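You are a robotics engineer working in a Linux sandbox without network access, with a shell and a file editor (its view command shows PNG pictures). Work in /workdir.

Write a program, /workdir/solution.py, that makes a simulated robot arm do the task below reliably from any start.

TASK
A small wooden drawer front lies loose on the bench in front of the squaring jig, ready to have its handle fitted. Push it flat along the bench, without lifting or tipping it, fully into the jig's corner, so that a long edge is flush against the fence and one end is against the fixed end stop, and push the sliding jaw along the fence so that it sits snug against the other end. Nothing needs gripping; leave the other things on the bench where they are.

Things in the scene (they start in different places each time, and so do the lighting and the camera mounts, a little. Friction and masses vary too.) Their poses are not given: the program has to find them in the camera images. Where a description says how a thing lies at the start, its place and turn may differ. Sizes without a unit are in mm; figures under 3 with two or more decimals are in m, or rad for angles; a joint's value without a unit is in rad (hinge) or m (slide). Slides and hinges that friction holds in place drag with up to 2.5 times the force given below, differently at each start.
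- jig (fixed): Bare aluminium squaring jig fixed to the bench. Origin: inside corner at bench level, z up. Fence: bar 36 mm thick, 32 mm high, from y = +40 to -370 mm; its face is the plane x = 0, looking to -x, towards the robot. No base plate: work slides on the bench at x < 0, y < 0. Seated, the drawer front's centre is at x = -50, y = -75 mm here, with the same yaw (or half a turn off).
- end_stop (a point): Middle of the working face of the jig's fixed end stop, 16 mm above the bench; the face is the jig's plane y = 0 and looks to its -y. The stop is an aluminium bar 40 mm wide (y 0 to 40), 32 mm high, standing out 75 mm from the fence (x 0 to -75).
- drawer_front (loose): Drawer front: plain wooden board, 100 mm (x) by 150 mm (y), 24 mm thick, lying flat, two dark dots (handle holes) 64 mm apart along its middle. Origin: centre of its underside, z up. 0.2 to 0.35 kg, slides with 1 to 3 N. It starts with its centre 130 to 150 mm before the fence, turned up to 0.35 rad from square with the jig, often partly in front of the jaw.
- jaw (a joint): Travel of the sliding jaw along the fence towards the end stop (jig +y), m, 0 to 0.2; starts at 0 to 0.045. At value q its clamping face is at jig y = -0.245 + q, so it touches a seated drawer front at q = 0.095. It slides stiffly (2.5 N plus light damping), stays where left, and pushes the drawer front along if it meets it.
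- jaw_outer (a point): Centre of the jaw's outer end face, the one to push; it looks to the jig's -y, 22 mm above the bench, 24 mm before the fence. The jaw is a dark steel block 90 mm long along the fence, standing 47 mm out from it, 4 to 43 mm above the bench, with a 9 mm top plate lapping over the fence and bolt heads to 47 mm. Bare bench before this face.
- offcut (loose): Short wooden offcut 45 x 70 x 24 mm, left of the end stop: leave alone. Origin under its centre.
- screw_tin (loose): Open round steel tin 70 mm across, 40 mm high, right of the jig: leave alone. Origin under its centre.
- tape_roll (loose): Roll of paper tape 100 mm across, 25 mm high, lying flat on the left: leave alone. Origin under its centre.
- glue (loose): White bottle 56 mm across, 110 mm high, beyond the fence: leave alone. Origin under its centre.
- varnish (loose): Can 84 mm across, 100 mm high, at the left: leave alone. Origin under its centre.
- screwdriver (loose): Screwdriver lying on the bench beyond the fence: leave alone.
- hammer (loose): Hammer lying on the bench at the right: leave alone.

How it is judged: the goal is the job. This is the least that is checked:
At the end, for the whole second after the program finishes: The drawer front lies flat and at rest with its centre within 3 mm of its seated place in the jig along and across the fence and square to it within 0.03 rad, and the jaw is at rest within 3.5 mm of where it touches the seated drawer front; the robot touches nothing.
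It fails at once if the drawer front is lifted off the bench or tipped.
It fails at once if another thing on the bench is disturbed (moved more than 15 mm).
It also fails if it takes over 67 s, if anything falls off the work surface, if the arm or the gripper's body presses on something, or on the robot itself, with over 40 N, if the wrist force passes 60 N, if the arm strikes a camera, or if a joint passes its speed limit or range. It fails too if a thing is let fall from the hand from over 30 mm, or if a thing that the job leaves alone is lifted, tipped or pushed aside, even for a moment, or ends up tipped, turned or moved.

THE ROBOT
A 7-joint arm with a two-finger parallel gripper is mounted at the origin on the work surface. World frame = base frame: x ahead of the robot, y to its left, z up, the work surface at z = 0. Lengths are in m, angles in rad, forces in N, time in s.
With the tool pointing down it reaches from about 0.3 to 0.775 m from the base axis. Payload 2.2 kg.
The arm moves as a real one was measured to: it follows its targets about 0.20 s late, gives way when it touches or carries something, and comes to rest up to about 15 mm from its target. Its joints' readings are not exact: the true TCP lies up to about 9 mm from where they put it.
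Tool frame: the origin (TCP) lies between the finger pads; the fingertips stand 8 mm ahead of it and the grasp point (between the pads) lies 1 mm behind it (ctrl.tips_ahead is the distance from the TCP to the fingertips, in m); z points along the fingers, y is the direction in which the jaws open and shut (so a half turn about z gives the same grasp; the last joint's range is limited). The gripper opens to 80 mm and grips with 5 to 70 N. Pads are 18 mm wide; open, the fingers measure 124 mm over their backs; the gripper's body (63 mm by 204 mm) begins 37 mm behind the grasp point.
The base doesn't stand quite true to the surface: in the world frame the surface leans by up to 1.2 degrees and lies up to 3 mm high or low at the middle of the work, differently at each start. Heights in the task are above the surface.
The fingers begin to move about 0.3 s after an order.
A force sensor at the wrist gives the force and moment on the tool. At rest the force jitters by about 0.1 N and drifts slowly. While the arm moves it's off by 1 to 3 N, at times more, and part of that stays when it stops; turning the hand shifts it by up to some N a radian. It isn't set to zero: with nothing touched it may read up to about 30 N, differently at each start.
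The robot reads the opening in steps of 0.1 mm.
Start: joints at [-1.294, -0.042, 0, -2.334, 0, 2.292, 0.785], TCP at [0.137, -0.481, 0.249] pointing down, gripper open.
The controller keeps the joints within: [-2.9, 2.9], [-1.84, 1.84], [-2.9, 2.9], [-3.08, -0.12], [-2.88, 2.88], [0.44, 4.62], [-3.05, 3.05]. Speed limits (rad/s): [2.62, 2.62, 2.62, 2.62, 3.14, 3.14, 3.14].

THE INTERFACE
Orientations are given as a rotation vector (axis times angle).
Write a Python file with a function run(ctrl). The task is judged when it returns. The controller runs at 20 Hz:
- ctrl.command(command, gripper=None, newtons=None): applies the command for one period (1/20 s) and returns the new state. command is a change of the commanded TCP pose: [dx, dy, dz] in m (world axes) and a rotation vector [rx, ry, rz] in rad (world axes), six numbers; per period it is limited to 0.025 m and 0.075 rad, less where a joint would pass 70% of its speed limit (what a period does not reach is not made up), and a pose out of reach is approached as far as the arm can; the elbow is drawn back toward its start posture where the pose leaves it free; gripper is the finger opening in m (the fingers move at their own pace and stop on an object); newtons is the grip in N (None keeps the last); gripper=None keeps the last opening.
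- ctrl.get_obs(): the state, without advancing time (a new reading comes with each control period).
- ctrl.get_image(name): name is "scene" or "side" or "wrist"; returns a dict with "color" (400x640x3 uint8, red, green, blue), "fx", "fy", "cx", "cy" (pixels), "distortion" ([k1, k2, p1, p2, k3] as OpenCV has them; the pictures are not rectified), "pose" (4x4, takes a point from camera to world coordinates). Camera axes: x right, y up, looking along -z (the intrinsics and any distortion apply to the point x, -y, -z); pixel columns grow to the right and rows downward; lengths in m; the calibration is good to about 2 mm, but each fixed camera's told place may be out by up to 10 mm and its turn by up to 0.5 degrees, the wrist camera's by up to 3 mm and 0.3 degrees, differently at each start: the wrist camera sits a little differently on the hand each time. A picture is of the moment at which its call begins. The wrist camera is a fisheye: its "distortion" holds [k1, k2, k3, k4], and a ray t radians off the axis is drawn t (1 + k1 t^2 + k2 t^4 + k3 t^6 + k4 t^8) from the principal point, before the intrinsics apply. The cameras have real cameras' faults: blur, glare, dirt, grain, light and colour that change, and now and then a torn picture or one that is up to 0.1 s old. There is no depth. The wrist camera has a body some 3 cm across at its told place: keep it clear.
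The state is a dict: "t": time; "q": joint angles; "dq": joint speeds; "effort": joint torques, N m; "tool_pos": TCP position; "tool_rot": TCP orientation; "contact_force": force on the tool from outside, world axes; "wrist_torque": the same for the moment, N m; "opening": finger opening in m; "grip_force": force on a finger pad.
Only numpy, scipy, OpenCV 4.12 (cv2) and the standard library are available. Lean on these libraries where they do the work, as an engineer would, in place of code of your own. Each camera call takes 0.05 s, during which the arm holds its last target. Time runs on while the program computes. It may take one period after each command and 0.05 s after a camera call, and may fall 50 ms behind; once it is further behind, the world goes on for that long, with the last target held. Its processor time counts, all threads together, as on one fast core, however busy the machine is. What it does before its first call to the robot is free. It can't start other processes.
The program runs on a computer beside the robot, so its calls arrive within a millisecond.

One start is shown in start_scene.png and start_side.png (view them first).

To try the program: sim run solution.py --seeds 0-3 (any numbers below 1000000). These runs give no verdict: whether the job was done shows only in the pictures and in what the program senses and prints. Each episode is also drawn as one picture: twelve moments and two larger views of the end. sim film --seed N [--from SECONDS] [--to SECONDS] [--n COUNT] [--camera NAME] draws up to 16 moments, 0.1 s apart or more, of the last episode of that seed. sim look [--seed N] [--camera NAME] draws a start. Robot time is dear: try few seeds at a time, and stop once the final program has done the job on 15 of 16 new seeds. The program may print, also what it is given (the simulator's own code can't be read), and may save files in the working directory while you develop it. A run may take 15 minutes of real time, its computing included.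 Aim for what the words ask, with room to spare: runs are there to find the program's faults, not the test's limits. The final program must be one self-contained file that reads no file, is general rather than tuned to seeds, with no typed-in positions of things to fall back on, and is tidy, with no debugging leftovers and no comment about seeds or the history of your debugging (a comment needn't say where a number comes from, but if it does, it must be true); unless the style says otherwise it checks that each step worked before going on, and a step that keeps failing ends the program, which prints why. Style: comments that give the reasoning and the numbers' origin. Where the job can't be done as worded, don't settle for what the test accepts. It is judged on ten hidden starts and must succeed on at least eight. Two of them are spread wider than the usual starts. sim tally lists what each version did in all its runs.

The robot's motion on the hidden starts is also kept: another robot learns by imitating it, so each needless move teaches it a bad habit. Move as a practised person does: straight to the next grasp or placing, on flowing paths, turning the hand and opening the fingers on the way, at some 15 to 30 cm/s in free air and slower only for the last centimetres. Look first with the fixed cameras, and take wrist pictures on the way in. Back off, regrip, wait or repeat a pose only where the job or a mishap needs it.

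View /workdir/start_scene.png

View /workdir/start_side.png

```bash
cd /workdir; ls -la; sim --help; sim run --help; sim look --help; sim film --help; nproc; python3 -V
```

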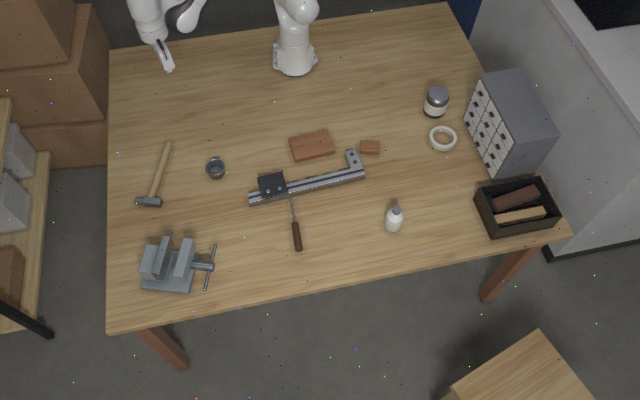

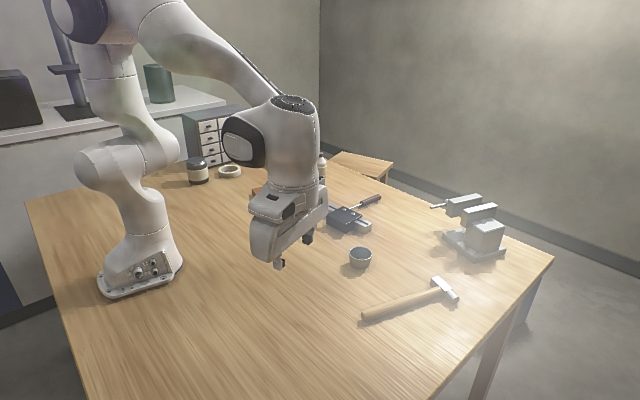

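```text
total 684
drwxr-xr-x  3 agent agent   4096 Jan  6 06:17 .
drwxr-xr-x 23 root  root    4096 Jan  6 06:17 ..
drwxr-xr-x  2 agent agent   4096 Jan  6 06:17 pics
-rw-r--r--  1 agent agent 342687 Jan  1  1970 start_scene.png
-rw-r--r--  1 agent agent 342051 Jan  1  1970 start_side.png
usage: sim [-h] {run,look,film,tally} ...

positional arguments:
  {run,look,film,tally}

options:
  -h, --help            show this help message and exit
usage: sim run [-h] [--seeds SEEDS] [--film] program

positional arguments:
  program

options:
  -h, --help     show this help message and exit
  --seeds SEEDS
  --film
usage: sim look [-h] [--seed SEED] [--camera CAMERA]

options:
  -h, --help       show this help message and exit
  --seed SEED
  --camera CAMERA
usage: sim film [-h] [--seed SEED] [--from START] [--to STOP] [--n N]
                [--camera CAMERA]

options:
  -h, --help       show this help message and exit
  --seed SEED
  --from START
  --to STOP
  --n N
  --camera CAMERA
4
Python 3.13.15
```

```bash
cd /workdir; mkdir -p d; cat > probe0.py <<'E'
import numpy as np, pickle, time, os
def run(ctrl):
    o=ctrl.get_obs()
    ims={n:[ctrl.get_image(n) for _ in range(3)] for n in ("scene","side","wrist")}
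    k=len([f for f in os.listdir('/workdir/d') if f.startswith('s0_')])
    pickle.dump((o,ims),open('/workdir/d/s0_%d_%d.pkl'%(k,os.getpid()),'wb'))
    np.set_printoptions(precision=4,suppress=True)
    print(o, [a for a in dir(ctrl) if a[0]!='_'], ctrl.tips_ahead)
    for n in ims:
        print(n,{a:b for a,b in ims[n][0].items() if a!='color'})
E
sim run probe0.py --seeds 0-1; ls d pics; sim look --seed 2
```

```text
seed 0: ran (1.75 s)
  peaks (forces smoothed over 0.04 s; joint_speed as a share of its limit): {'wrist_N': 0.04, 'joint_speed': 0.0}
  printed:
    {'t': 0.0, 'q': array([-1.2941, -0.0423,  0.0004, -2.3339, -0.    ,  2.2923,  0.7854]), 'dq': array([-0.003 , -0.0006, -0.0027,  0.0002,  0.0016,  0.0045,  0.    ]), 'effort': array([ -0.1154, -26.381 ,  -0.1491,  20.7435,   0.4758,   2.2507,
             0.0106]), 'tool_pos': array([ 0.1368, -0.4811,  0.2496]), 'tool_rot': array([ 2.5066, -1.8931,  0.0009]), 'contact_force': array([  5.133 ,   9.813 , -16.4334]), 'wrist_torque': array([ 0.3175, -0.0133,  0.0897]), 'grip_force': 0.0, 'opening': 0.08046} ['MotionError', 'command', 'get_image', 'get_obs', 'tips_ahead'] 0.008
    scene {'fx': 489.59, 'fy': 489.59, 'cx': 316.41, 'cy': 177.19, 'distortion': array([0., 0., 0., 0., 0.]), 'pose': array([[ 0.2355, -0.8242,  0.5151,  1.4496],
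           [ 0.9717,  0.1904, -0.1396, -0.2608],
           [ 0.0169,  0.5334,  0.8457,  1.4899],
           [ 0.    ,  0.    ,  0.    ,  1.    ]])}
    side {'fx': 361.48333333333335, 'fy': 361.06666666666666, 'cx': 319.04166666666663, 'cy': 198.56666666666666, 'distortion': array([-0.0547,  0.0615,  0.0004,  0.0008, -0.0205]), 'pose': array([[ 0.7408,  0.3045, -0.5988, -0.213 ],
           [-0.6718,  0.3321, -0.6622, -0.9323],
           [-0.0028,  0.8928,  0.4505,  0.6485],
           [ 0.    ,  0.    ,  0.    ,  1.    ]])}
    wrist {'fx': 247.508, 'fy': 247.56799999999998, 'cx': 319.156, 'cy': 197.292, 'distortion': array([-0.0224,  0.0009, -0.0002, -0.0004]), 'pose': array([[-0.9617,  0.2605,  0.0852,  0.1524],
           [-0.2741, -0.9149, -0.2965, -0.545 ],
           [ 0.0007, -0.3085,  0.9512,  0.3335],
           [ 0.    ,  0.    ,  0.    ,  1.    ]])}
seed 1: ran (1.75 s)
  peaks (forces smoothed over 0.04 s; joint_speed as a share of its limit): {'wrist_N': 0.09, 'joint_speed': 0.0}
  printed:
    {'t': 0.0, 'q': array([-1.2941, -0.0423,  0.0002, -2.3339,  0.    ,  2.2923,  0.7854]), 'dq': array([-0.0026, -0.0006,  0.0031,  0.0016,  0.0017,  0.0021,  0.0013]), 'effort': array([  0.4264, -26.5321,   0.4187,  20.6764,   0.4751,   2.2404,
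             0.0075]), 'tool_pos': array([ 0.1367, -0.4811,  0.2496]), 'tool_rot': array([ 2.5064, -1.8934,  0.0009]), 'contact_force': array([ 1.4468, -9.3926, -4.2386]), 'wrist_torque': array([ 0.0212, -0.0147,  0.0261]), 'grip_force': 0.0, 'opening': 0.08046} ['MotionError', 'command', 'get_image', 'get_obs', 'tips_ahead'] 0.008
    scene {'fx': 489.59, 'fy': 489.59, 'cx': 316.41, 'cy': 177.19, 'distortion': array([0., 0., 0., 0., 0.]), 'pose': array([[ 0.2612, -0.8049,  0.5329,  1.4775],
           [ 0.9653,  0.2162, -0.1466, -0.2628],
           [ 0.0028,  0.5527,  0.8334,  1.4333],
           [ 0.    ,  0.    ,  0.    ,  1.    ]])}
    side {'fx': 361.48333333333335, 'fy': 361.06666666666666, 'cx': 319.04166666666663, 'cy': 198.56666666666666, 'distortion': array([-0.0547,  0.0615,  0.0004,  0.0008, -0.0205]), 'pose': array([[ 0.7275,  0.3514, -0.5892, -0.2023],
           [-0.6851,  0.3273, -0.6507, -0.9104],
           [-0.0358,  0.8772,  0.4789,  0.6843],
           [ 0.    ,  0.    ,  0.    ,  1.    ]])}
    wrist {'fx': 247.508, 'fy': 247.56799999999998, 'cx': 319.156, 'cy': 197.292, 'distortion': array([-0.0224,  0.0009, -0.0002, -0.0004]), 'pose': array([[-0.9617,  0.2604,  0.0851,  0.1523],
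           [-0.2739, -0.9149, -0.2965, -0.5451],
           [ 0.0007, -0.3085,  0.9512,  0.3335],
           [ 0.    ,  0.    ,  0.    ,  1.    ]])}
2 run
d:
s0_0_871.pkl
s0_1_870.pkl

pics:
picture: /workdir/pics/look_1.png
```

View /workdir/pics/look_1.png

```bash
cd /workdir; for s in 3 4 5 6 7 8 9 10 11 12 13; do sim look --seed $s --camera scene; done; python3 -c "
import cv2;print(cv2.imread('pics/look_1.png').shape, cv2.imread('pics/look_2.png').shape)"
```

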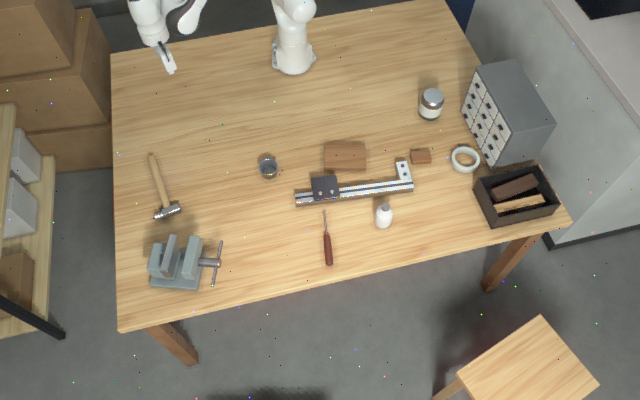

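```text
picture: /workdir/pics/look_2.png
picture: /workdir/pics/look_3.png
picture: /workdir/pics/look_4.png
picture: /workdir/pics/look_5.png
picture: /workdir/pics/look_6.png
picture: /workdir/pics/look_7.png
picture: /workdir/pics/look_8.png
picture: /workdir/pics/look_9.png
picture: /workdir/pics/look_10.png
picture: /workdir/pics/look_11.png
picture: /workdir/pics/look_12.png
(400, 640, 3) (400, 640, 3)
```

```bash
cd /workdir; python3 -c "
import cv2,numpy as np
ims=[cv2.resize(cv2.imread('pics/look_%d.png'%i)[100:260,200:480],None,fx=2.2,fy=2.2,interpolation=cv2.INTER_CUBIC) for i in range(1,13)]
cv2.imwrite('m.png',np.vstack([np.hstack(ims[i:i+3]) for i in range(0,12,3)]))"
```

View /workdir/m.png

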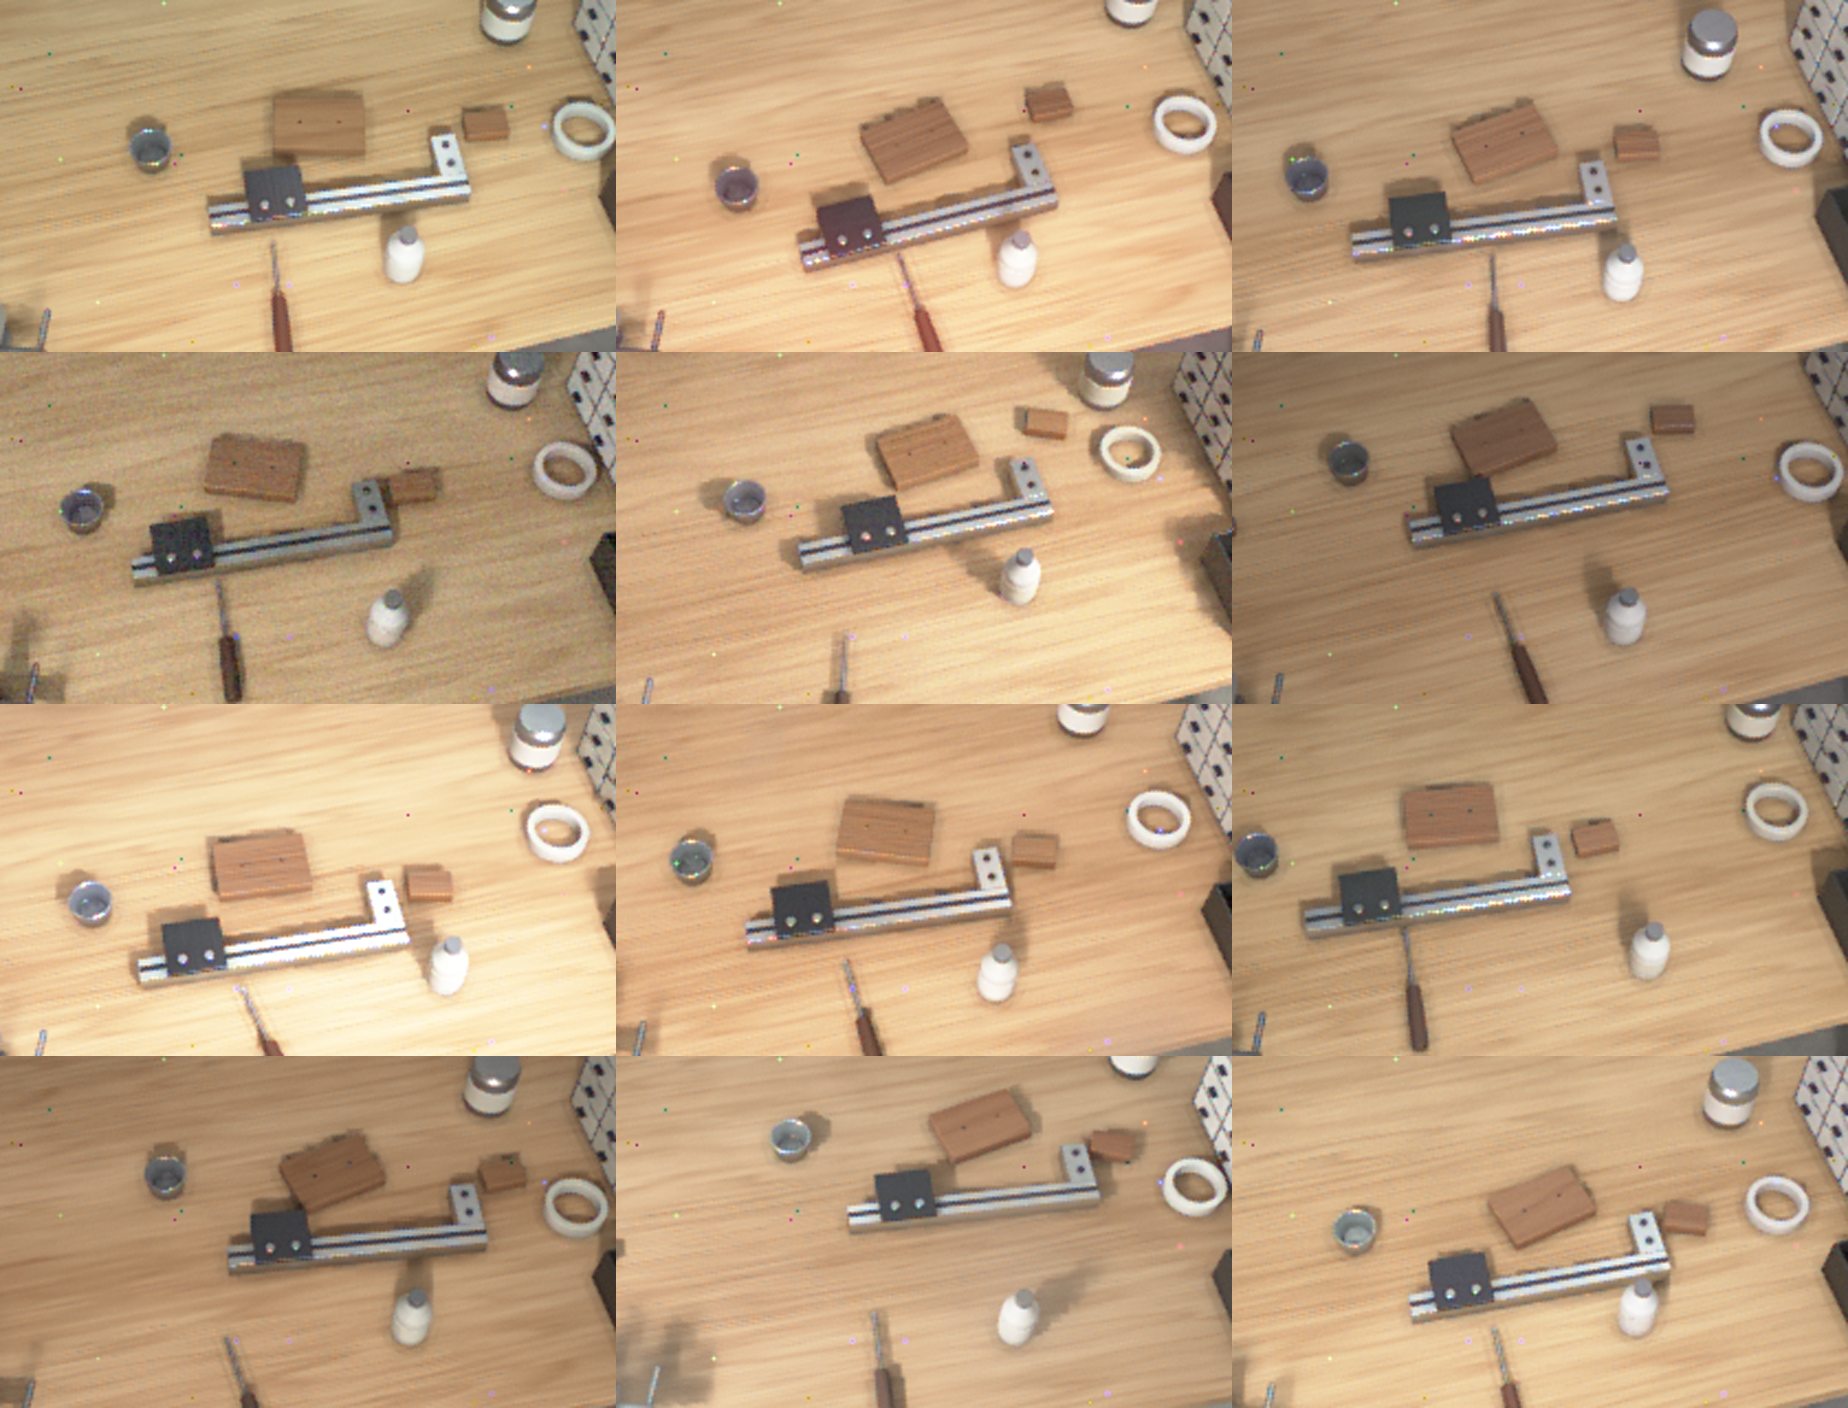

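```bash
cd /workdir; cat > probe1.py <<'E'
import numpy as np, pickle, time, os
from scipy.spatial.transform import Rotation as R
def down(y): return R.from_euler('z',y)*R.from_euler('x',np.pi)
def run(ctrl):
    o=ctrl.get_obs(); log=[]; ims=[]
    def snap(n):
        o=ctrl.get_obs(); ims.append((n,o,ctrl.get_image(n)))
    snap('scene');snap('scene')
    p=o['tool_pos'].copy(); r=R.from_rotvec(o['tool_rot']); y=-1.294
    for (tp,ty,T) in [((0.42,-0.17,0.15),-1.57,2.2),((0.36,0.0,0.14),0,1.6),((0.42,-0.13,0.14),1.57,1.6)]:
        p0=p.copy();y0=y;n=int(T*20)
        for i in range(1,n+13):
            s=min(i/n,1);s=s*s*(3-2*s)
            pn=p0+(np.array(tp)-p0)*s; y=y0+(ty-y0)*s; rn=down(y)
            o=ctrl.command(np.r_[pn-p,(rn*r.inv()).as_rotvec()]);p=pn;r=rn
            log.append((p.copy(),y,o))
            if i%8==0: snap('wrist')
        snap('wrist');snap('side')
    pickle.dump((log,ims),open('/workdir/d/f_%d.pkl'%int(abs(ims[0][2]['pose'][0,3])*1e5),'wb'))
    print(int(abs(ims[0][2]['pose'][0,3])*1e5))
E
sim run probe1.py --seeds 2-7
```

```text
seed 2: ran (9.75 s)
  peaks (forces smoothed over 0.04 s; joint_speed as a share of its limit): {'wrist_N': 1.22, 'joint_speed': 0.52}
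  printed:
    146192
seed 3: ran (9.75 s)
  peaks (forces smoothed over 0.04 s; joint_speed as a share of its limit): {'wrist_N': 1.22, 'joint_speed': 0.52}
  printed:
    143824
seed 4: ran (9.75 s)
  peaks (forces smoothed over 0.04 s; joint_speed as a share of its limit): {'wrist_N': 1.24, 'joint_speed': 0.52}
  printed:
    148209
seed 5: ran (9.75 s)
  peaks (forces smoothed over 0.04 s; joint_speed as a share of its limit): {'wrist_N': 1.24, 'joint_speed': 0.52}
  printed:
    145787
seed 6: ran (9.75 s)
  peaks (forces smoothed over 0.04 s; joint_speed as a share of its limit): {'wrist_N': 1.23, 'joint_speed': 0.52}
  printed:
    147274
seed 7: ran (9.75 s)
  peaks (forces smoothed over 0.04 s; joint_speed as a share of its limit): {'wrist_N': 1.22, 'joint_speed': 0.52}
  printed:
    142866
seed 2 drawn, picture: /workdir/pics/film_8_2.png
seed 3 drawn, picture: /workdir/pics/film_8_3.png
seed 4 drawn, picture: /workdir/pics/film_8_4.png
seed 5 drawn, picture: /workdir/pics/film_8_5.png
seed 6 drawn, picture: /workdir/pics/film_8_6.png
seed 7 drawn, picture: /workdir/pics/film_8_7.png
6 run
```

```bash
cd /workdir; python3 -c "
import cv2,numpy as np,pickle
np.set_printoptions(precision=4,suppress=True,linewidth=200)
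log,ims=pickle.load(open('d/f_146192.pkl','rb'))
L=[i[2]['color'][...,::-1] for i in ims[2:]];print(len(L))
L=[L[i] for i in (2,3,4,5,7,8,10,12,14,15,18,21)]
cv2.imwrite('m.png',np.vstack([np.hstack(L[i:i+3]) for i in range(0,12,3)]))
from scipy.spatial.transform import Rotation as R
for p,y,o in log[::3]: print(round(o['t'],2),p,(o['tool_pos']-p)*1e3,(R.from_rotvec(o['tool_rot'])*(R.from_euler('z',y)*R.from_euler('x',np.pi)).inv()).as_rotvec(),o['contact_force'].round(1))
for n,o,im in ims:
  if n=='wrist':
    Rt=R.from_rotvec(o['tool_rot']).as_matrix(); print(o['t'],Rt.T@(im['pose'][:3,3]-o['tool_pos']))
"
```

View /workdir/m.png

```text
23
0.15 [ 0.1373 -0.4806  0.2495] [-0.4355 -0.4754  0.1523] [-0.0007 -0.0002  0.0007] [ -0.4  -3.6 -14.2]
0.3 [ 0.1434 -0.4738  0.2473] [-6.3289 -7.1499  2.3013] [-0.0006 -0.0001  0.0073] [ -0.7  -3.8 -14.1]
0.45 [ 0.1561 -0.46    0.2428] [-15.4629 -18.1113   4.7979] [0.0036 0.0014 0.0229] [ -0.6  -4.5 -14.4]
0.65 [ 0.1741 -0.4402  0.2365] [-17.6405 -24.0372   2.754 ] [0.0195 0.0076 0.0326] [ -1.2  -2.7 -14.2]
0.8 [ 0.1964 -0.4157  0.2287] [-24.655  -34.6466   4.5576] [0.023  0.0111 0.0429] [ -1.2  -4.4 -12.4]
0.95 [ 0.2219 -0.3876  0.2197] [-28.9985 -41.4425   6.1184] [0.023  0.0159 0.0509] [ -1.   -4.2 -13.7]
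1.15 [ 0.2496 -0.3572  0.2099] [-24.8766 -37.4054   5.4917] [0.0196 0.0235 0.0573] [ -0.6  -4.6 -12.5]
1.3 [ 0.2784 -0.3255  0.1998] [-31.4957 -43.6039   8.2003] [0.0176 0.0231 0.0607] [ -0.6  -6.3 -14.6]
1.5 [ 0.3072 -0.2939  0.1897] [-22.5297 -32.6118   5.7842] [0.0144 0.0231 0.0545] [  1.4  -4.1 -15.7]
1.65 [ 0.3349 -0.2635  0.1799] [-28.2027 -35.3887   8.8042] [0.0102 0.024  0.0617] [ -0.7  -3.8 -14.5]
1.8 [ 0.3605 -0.2354  0.1709] [-32.2846 -36.4235  12.751 ] [0.0018 0.0224 0.059 ] [ -1.   -3.8 -14.4]
2.0 [ 0.3828 -0.2109  0.1631] [-23.7528 -21.8606  11.665 ] [-0.0016  0.0173  0.0485] [ -1.3  -1.6 -14.7]
2.15 [ 0.4008 -0.1911  0.1568] [-27.2418 -20.4708  10.8448] [0.0016 0.0131 0.0415] [ -0.8  -4.1 -14.6]
2.3 [ 0.4134 -0.1772  0.1523] [-25.2823 -14.4848   8.7559] [0.0069 0.0092 0.0295] [  0.7  -3.6 -14.3]
2.5 [ 0.4196 -0.1705  0.1502] [-15.2398  -2.4373   4.9921] [0.0107 0.009  0.0181] [ -0.2  -3.6 -14.5]
2.65 [ 0.42 -0.17  0.15] [-9.1888  3.4023  2.502 ] [0.0131 0.0095 0.0112] [ -0.   -3.3 -14.6]
2.85 [ 0.42 -0.17  0.15] [-6.709   4.5841  0.995 ] [0.0158 0.0102 0.0073] [ -0.5  -3.6 -14.2]
3.0 [ 0.42 -0.17  0.15] [-6.7529  3.5971  0.8285] [0.016  0.0103 0.0052] [ -0.2  -4.  -14.1]
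3.15 [ 0.42 -0.17  0.15] [-6.8082  3.2654  0.8325] [0.0157 0.0104 0.0046] [ -0.1  -3.9 -14.3]
3.45 [ 0.4193 -0.1681  0.1499] [-5.9821  1.7283  0.8914] [ 0.0151  0.0108 -0.0119] [ -0.4  -4.  -14.2]
3.6 [ 0.4161 -0.1588  0.1493] [-2.2489 -6.3268  1.4151] [ 0.0144  0.0116 -0.0931] [ -0.5  -4.5 -13.7]
3.75 [ 0.4106 -0.1434  0.1484] [  5.1379 -15.2756   1.9305] [ 0.0139  0.0135 -0.1769] [ -0.7  -4.  -13.1]
3.95 [ 0.4036 -0.1235  0.1473] [ 11.1816 -19.0298  -1.9671] [ 0.0147  0.0215 -0.216 ] [  0.8  -3.5 -13.6]
4.1 [ 0.3956 -0.1009  0.1459] [ 15.0982 -26.849   -4.8666] [ 0.0119  0.0275 -0.2689] [  0.1  -4.9 -14.4]
4.3 [ 0.3872 -0.077   0.1445] [ 14.4316 -22.3946  -6.7253] [ 0.0041  0.0321 -0.22  ] [  0.8  -2.5 -14.6]
4.45 [ 0.379  -0.0538  0.1432] [ 15.6772 -26.1033  -5.6015] [-0.0013  0.0318 -0.2662] [ -0.1  -2.5 -14.3]
4.6 [ 0.3716 -0.0328  0.1419] [ 15.6194 -26.1696  -5.0594] [-0.0031  0.0314 -0.2624] [  0.2  -3.8 -13.3]
4.8 [ 0.3655 -0.0157  0.1409] [ 11.5501 -14.5535  -5.1241] [-0.0051  0.0303 -0.1803] [  0.2  -1.9 -14.8]
4.95 [ 0.3615 -0.0042  0.1402] [  9.7912 -12.4409  -4.4561] [-0.008   0.0285 -0.1535] [ -0.5  -3.3 -15. ]
5.1 [0.36 0.   0.14] [ 6.5695 -5.6487 -4.4532] [-0.0086  0.0274 -0.0822] [  0.5  -3.9 -15.6]
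5.3 [0.36 0.   0.14] [ 3.3227  1.0453 -4.2289] [-0.0097  0.0257 -0.0173] [ -0.7  -2.7 -14.7]
5.45 [0.36 0.   0.14] [ 2.9452  0.5317 -3.8837] [-0.0091  0.0248 -0.0088] [ -0.6  -3.3 -14.1]
5.65 [0.36 0.   0.14] [ 3.0101 -0.3287 -3.7471] [-0.0077  0.0245 -0.0078] [ -0.6  -3.1 -14.2]
5.8 [0.36 0.   0.14] [ 3.0285 -0.1605 -3.6965] [-0.007   0.0243 -0.0076] [ -0.5  -3.3 -13.9]
6.05 [ 0.3615 -0.0032  0.14  ] [ 1.5399  3.2528 -3.6426] [-0.0064  0.024  -0.0451] [ -1.   -2.9 -13.7]
6.2 [ 0.3655 -0.012   0.14  ] [-2.2337 10.3009 -3.4264] [-0.0056  0.0226 -0.1213] [  0.   -2.4 -14.6]
6.4 [ 0.3716 -0.0251  0.14  ] [-7.313  13.1647 -2.6371] [ 0.0004  0.0176 -0.1589] [ -1.2  -3.6 -14.6]
6.55 [ 0.379  -0.0411  0.14  ] [-13.0974  19.0087  -1.1439] [ 0.0033  0.0129 -0.2443] [  0.5  -3.  -14.9]
6.7 [ 0.3872 -0.0589  0.14  ] [-16.082   23.5076   1.9769] [ 0.004   0.0034 -0.2892] [  0.1  -1.7 -15.6]
6.9 [ 0.3956 -0.0771  0.14  ] [-14.5981  19.823    4.0725] [ 0.0074 -0.0059 -0.2587] [ -1.   -4.  -13.2]
7.05 [ 0.4036 -0.0945  0.14  ] [-15.6962  24.0845   3.6757] [ 0.0083 -0.0083 -0.289 ] [ -0.8  -1.7 -14.2]
7.2 [ 0.4106 -0.1097  0.14  ] [-14.4102  24.9198   3.6142] [ 0.0099 -0.0131 -0.2717] [ -0.3  -3.5 -14. ]
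7.4 [ 0.4161 -0.1215  0.14  ] [-9.8924 18.7515  2.7988] [ 0.009  -0.0184 -0.1986] [ -1.2  -3.3 -14.6]
7.55 [ 0.4193 -0.1285  0.14  ] [-7.7852 16.0989  1.8536] [ 0.0075 -0.0196 -0.1517] [ -0.3  -3.4 -13.7]
7.75 [ 0.42 -0.13  0.14] [-3.4294  7.6567  1.0692] [ 0.0057 -0.0187 -0.055 ] [ -0.8  -3.6 -15. ]
7.9 [ 0.42 -0.13  0.14] [-1.9206  5.6424  0.2864] [ 0.0055 -0.0173 -0.0291] [ -1.6  -3.8 -14.3]
8.05 [ 0.42 -0.13  0.14] [-1.674   5.5495 -0.1409] [ 0.0056 -0.0166 -0.0222] [ -0.9  -3.2 -14. ]
8.25 [ 0.42 -0.13  0.14] [-1.6911  5.5547 -0.1678] [ 0.0056 -0.0165 -0.0203] [ -1.1  -3.1 -13.9]
0.5 [ 0.0658  0.0025 -0.0839]
0.95 [ 0.0658  0.0025 -0.0839]
1.4 [ 0.0658  0.0025 -0.0839]
1.85 [ 0.0658  0.0025 -0.0839]
2.3 [ 0.0658  0.0025 -0.0839]
2.75 [ 0.0658  0.0025 -0.0839]
3.2 [ 0.0658  0.0025 -0.0839]
3.25 [ 0.0658  0.0025 -0.0839]
3.75 [ 0.0658  0.0025 -0.0839]
4.2 [ 0.0658  0.0025 -0.0839]
4.65 [ 0.0658  0.0025 -0.0839]
5.1 [ 0.0658  0.0025 -0.0839]
5.55 [ 0.0658  0.0025 -0.0839]
5.8 [ 0.0658  0.0025 -0.0839]
6.3 [ 0.0658  0.0025 -0.0839]
6.75 [ 0.0658  0.0025 -0.0839]
7.2 [ 0.0658  0.0025 -0.0839]
7.65 [ 0.0658  0.0025 -0.0839]
8.1 [ 0.0658  0.0025 -0.0839]
8.35 [ 0.0658  0.0025 -0.0839]
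```

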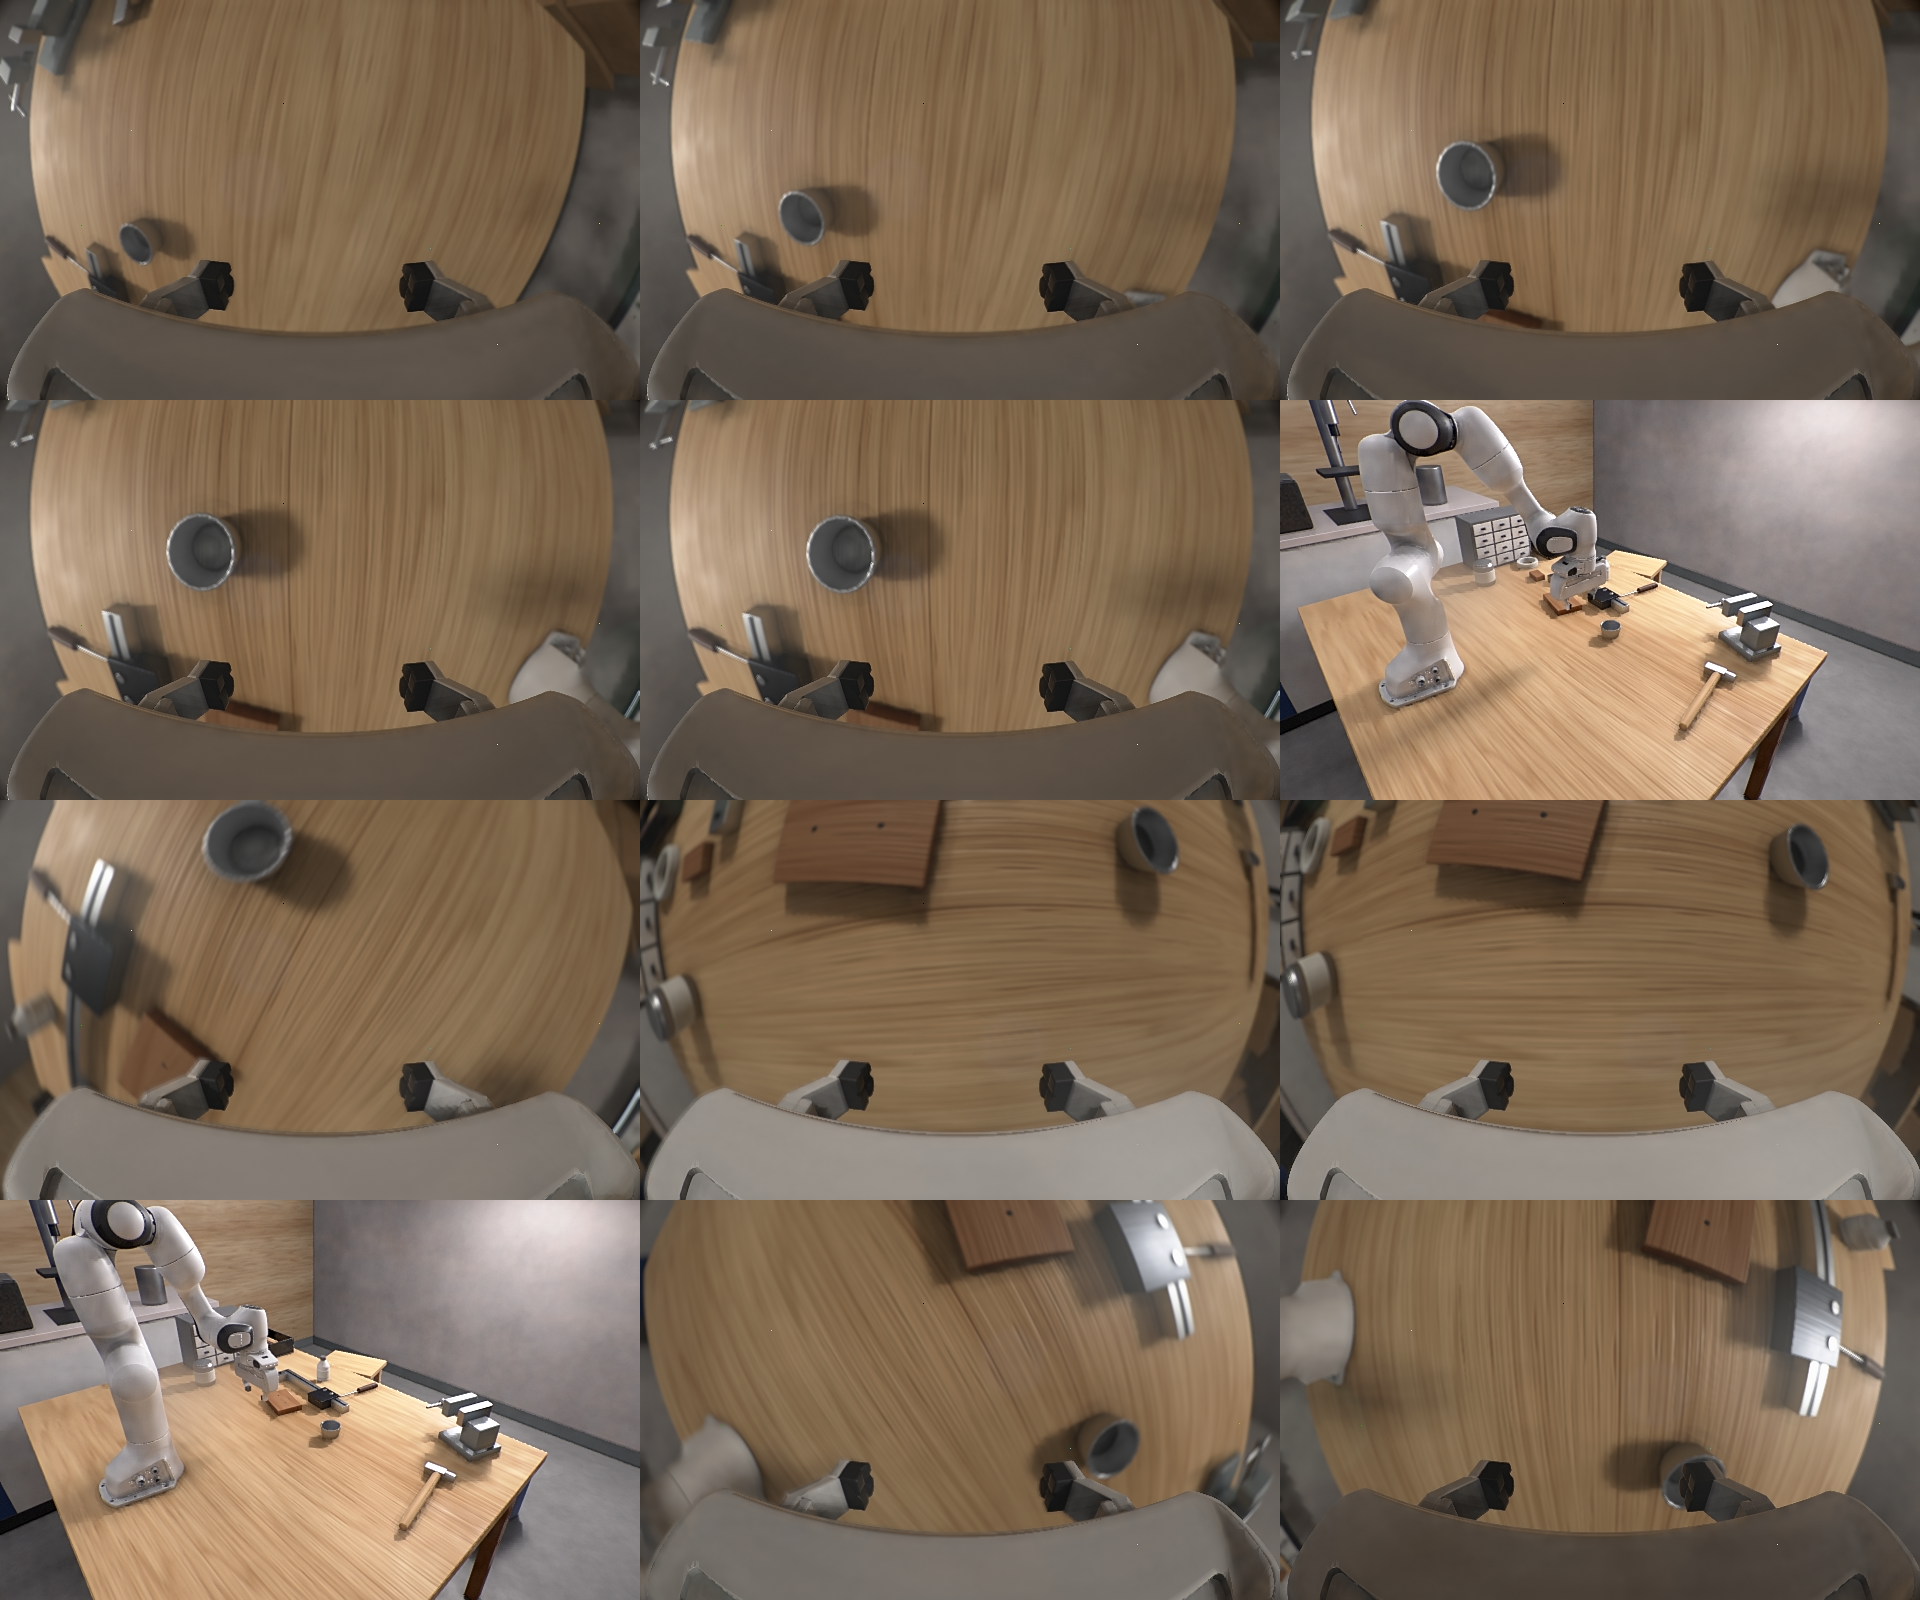

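```bash
cd /workdir; cat > t0.py <<'E'
import cv2,numpy as np,pickle,glob
def proj(im,P):
    T=im['pose'];c=(P-T[:3,3])@T[:3,:3]
    return np.stack([im['fx']*c[...,0]/-c[...,2]+im['cx'],im['fy']*-c[...,1]/-c[...,2]+im['cy']],-1)
S=[pickle.load(open(f,'rb'))[1][0][2] for f in sorted(glob.glob('d/f_*'))]+[pickle.load(open(f,'rb'))[1]['scene'][0] for f in sorted(glob.glob('d/s0_*'))]
out=[]
for im in S:
    X,Y=np.meshgrid(np.arange(.3,.8,.001),np.arange(-.35,.4,.001),indexing='ij')
    uv=proj(im,np.stack([X,Y,0*X+.03],-1)).astype('f4')
    t=cv2.remap(im['color'],uv[...,0],uv[...,1],cv2.INTER_CUBIC)[...,::-1].copy()
    t[::100,::4]=0;t[::4,50::100]=0
    out.append(t)
cv2.imwrite('m.png',np.vstack([np.hstack(out[i:i+2]) for i in range(0,8,2)]))
E
python3 t0.py
```

View /workdir/m.png

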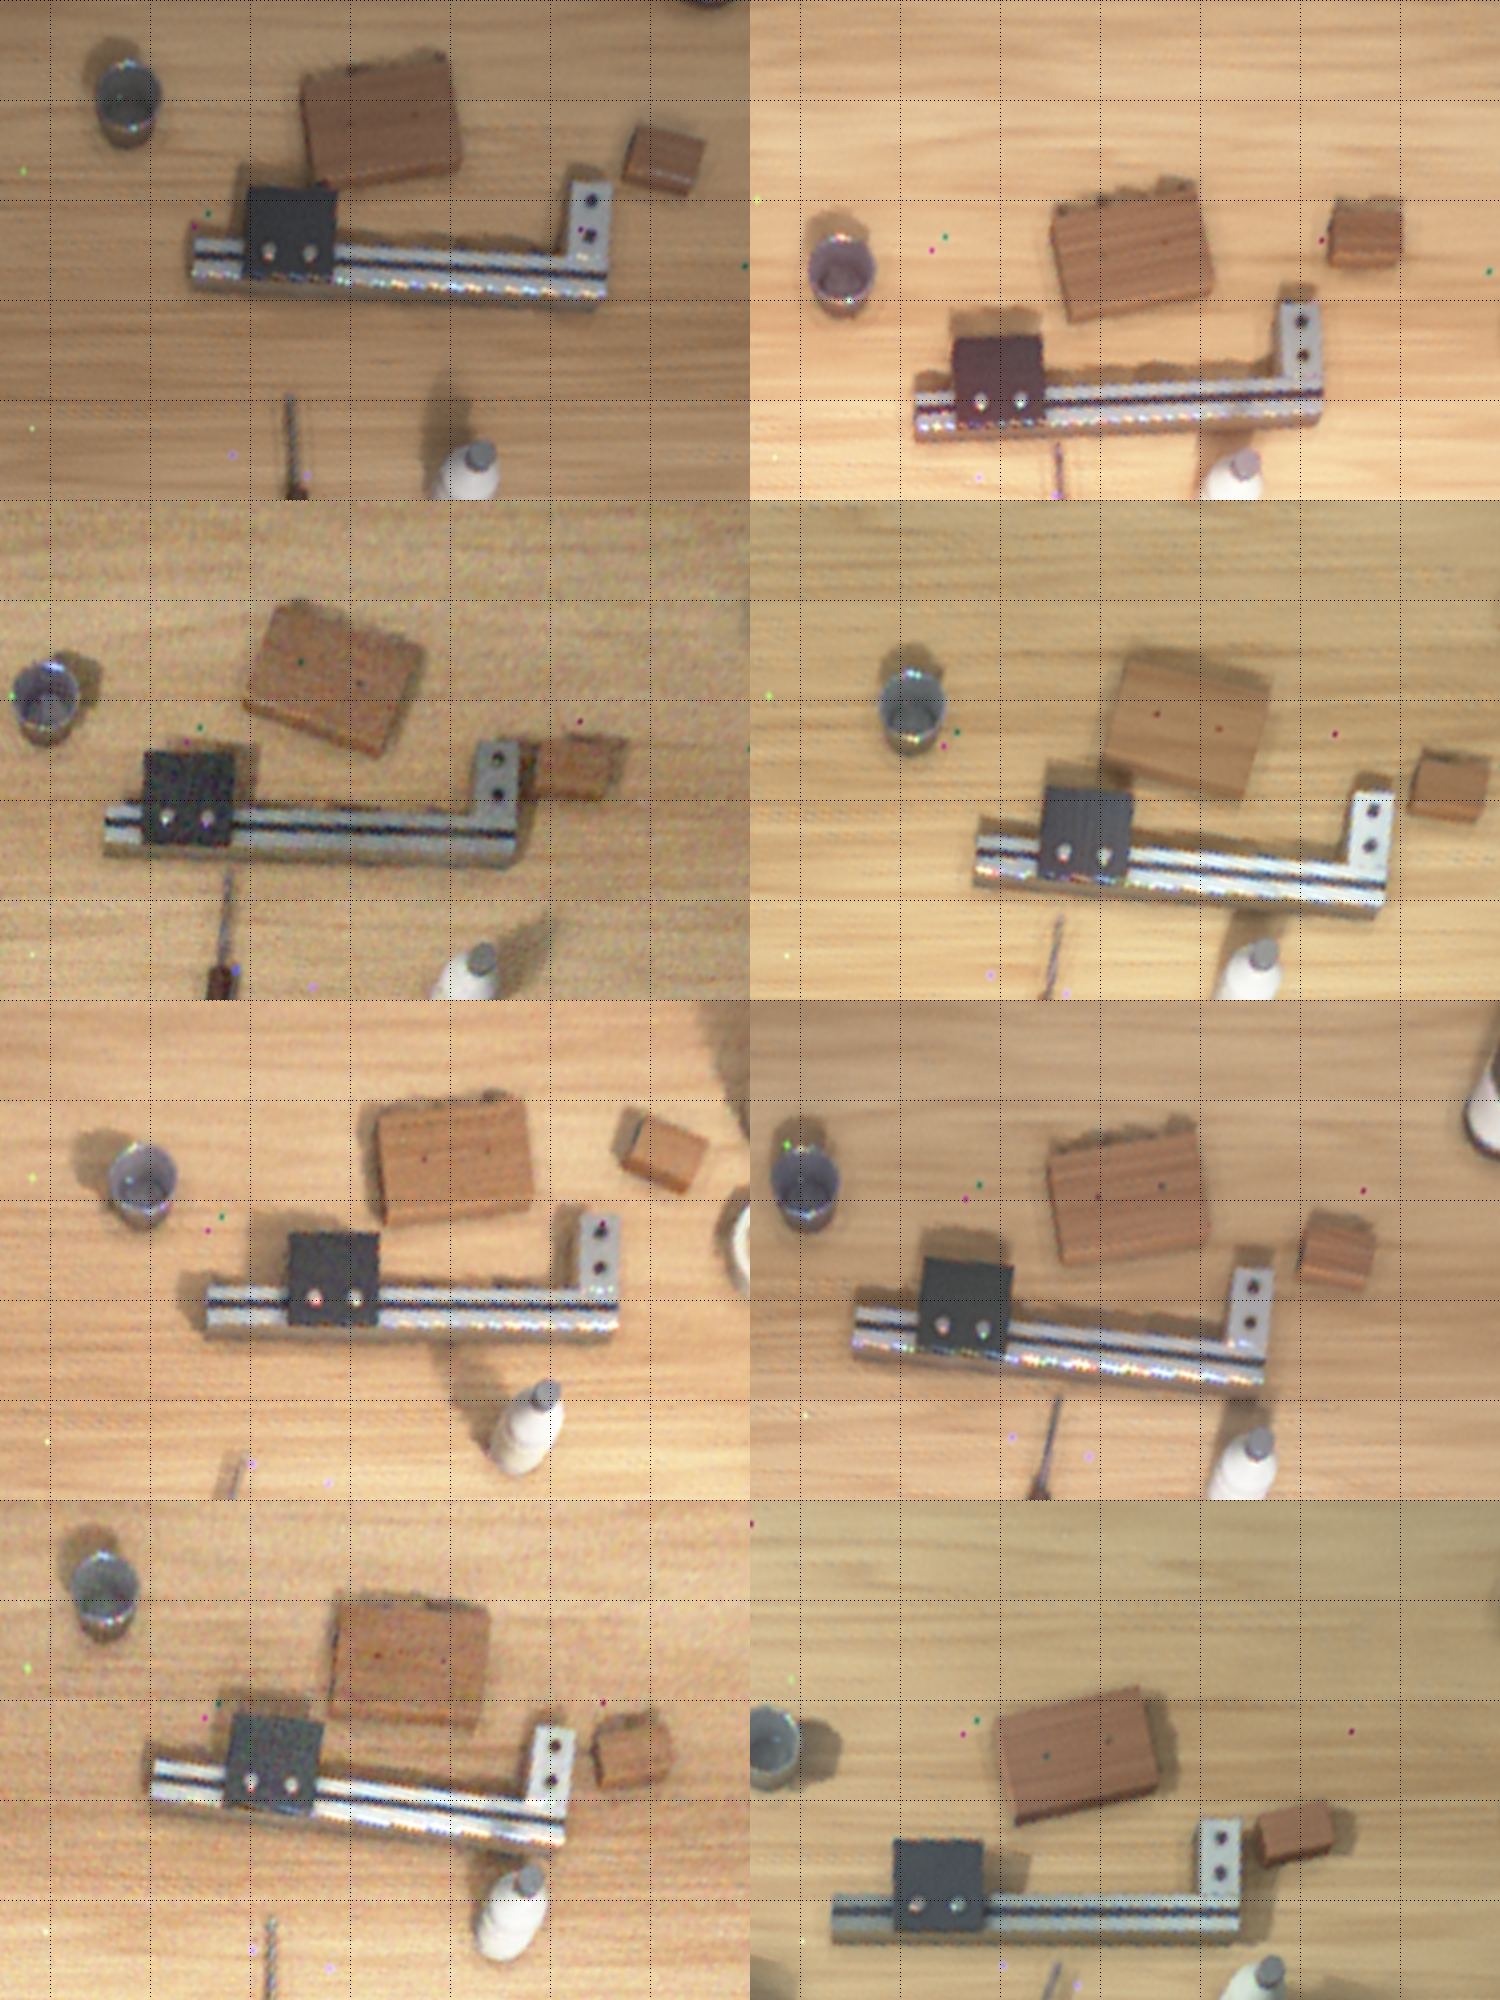

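```bash
cd /workdir; cat >> t0.py <<'E'
out=[]
for im in S:
    X,Y=np.meshgrid(np.arange(.3,.8,.002),np.arange(-.35,.4,.002),indexing='ij')
    uv=proj(im,np.stack([X,Y,0*X+.03],-1)).astype('f4')
    t=cv2.remap(im['color'],uv[...,0],uv[...,1],cv2.INTER_LINEAR)
    l=np.log(t.astype('f4')+8); l-=np.median(l.reshape(-1,3),0)
    f=[l[...,2]-l[...,0], (l[...,0]-l[...,1])*2.5, l.mean(2)*.5, (l[...,0]-l[...,1]-0.6*(l[...,1]-l[...,2]))*3]
    out.append(np.hstack([np.clip(128+a*250,0,255) for a in f]))
cv2.imwrite('m.png',np.vstack(out))
E
python3 t0.py
```

View /workdir/m.png

```text
[ WARN:0@0.953] global loadsave.cpp:1063 imwrite_ Unsupported depth image for selected encoder is fallbacked to CV_8U.
```

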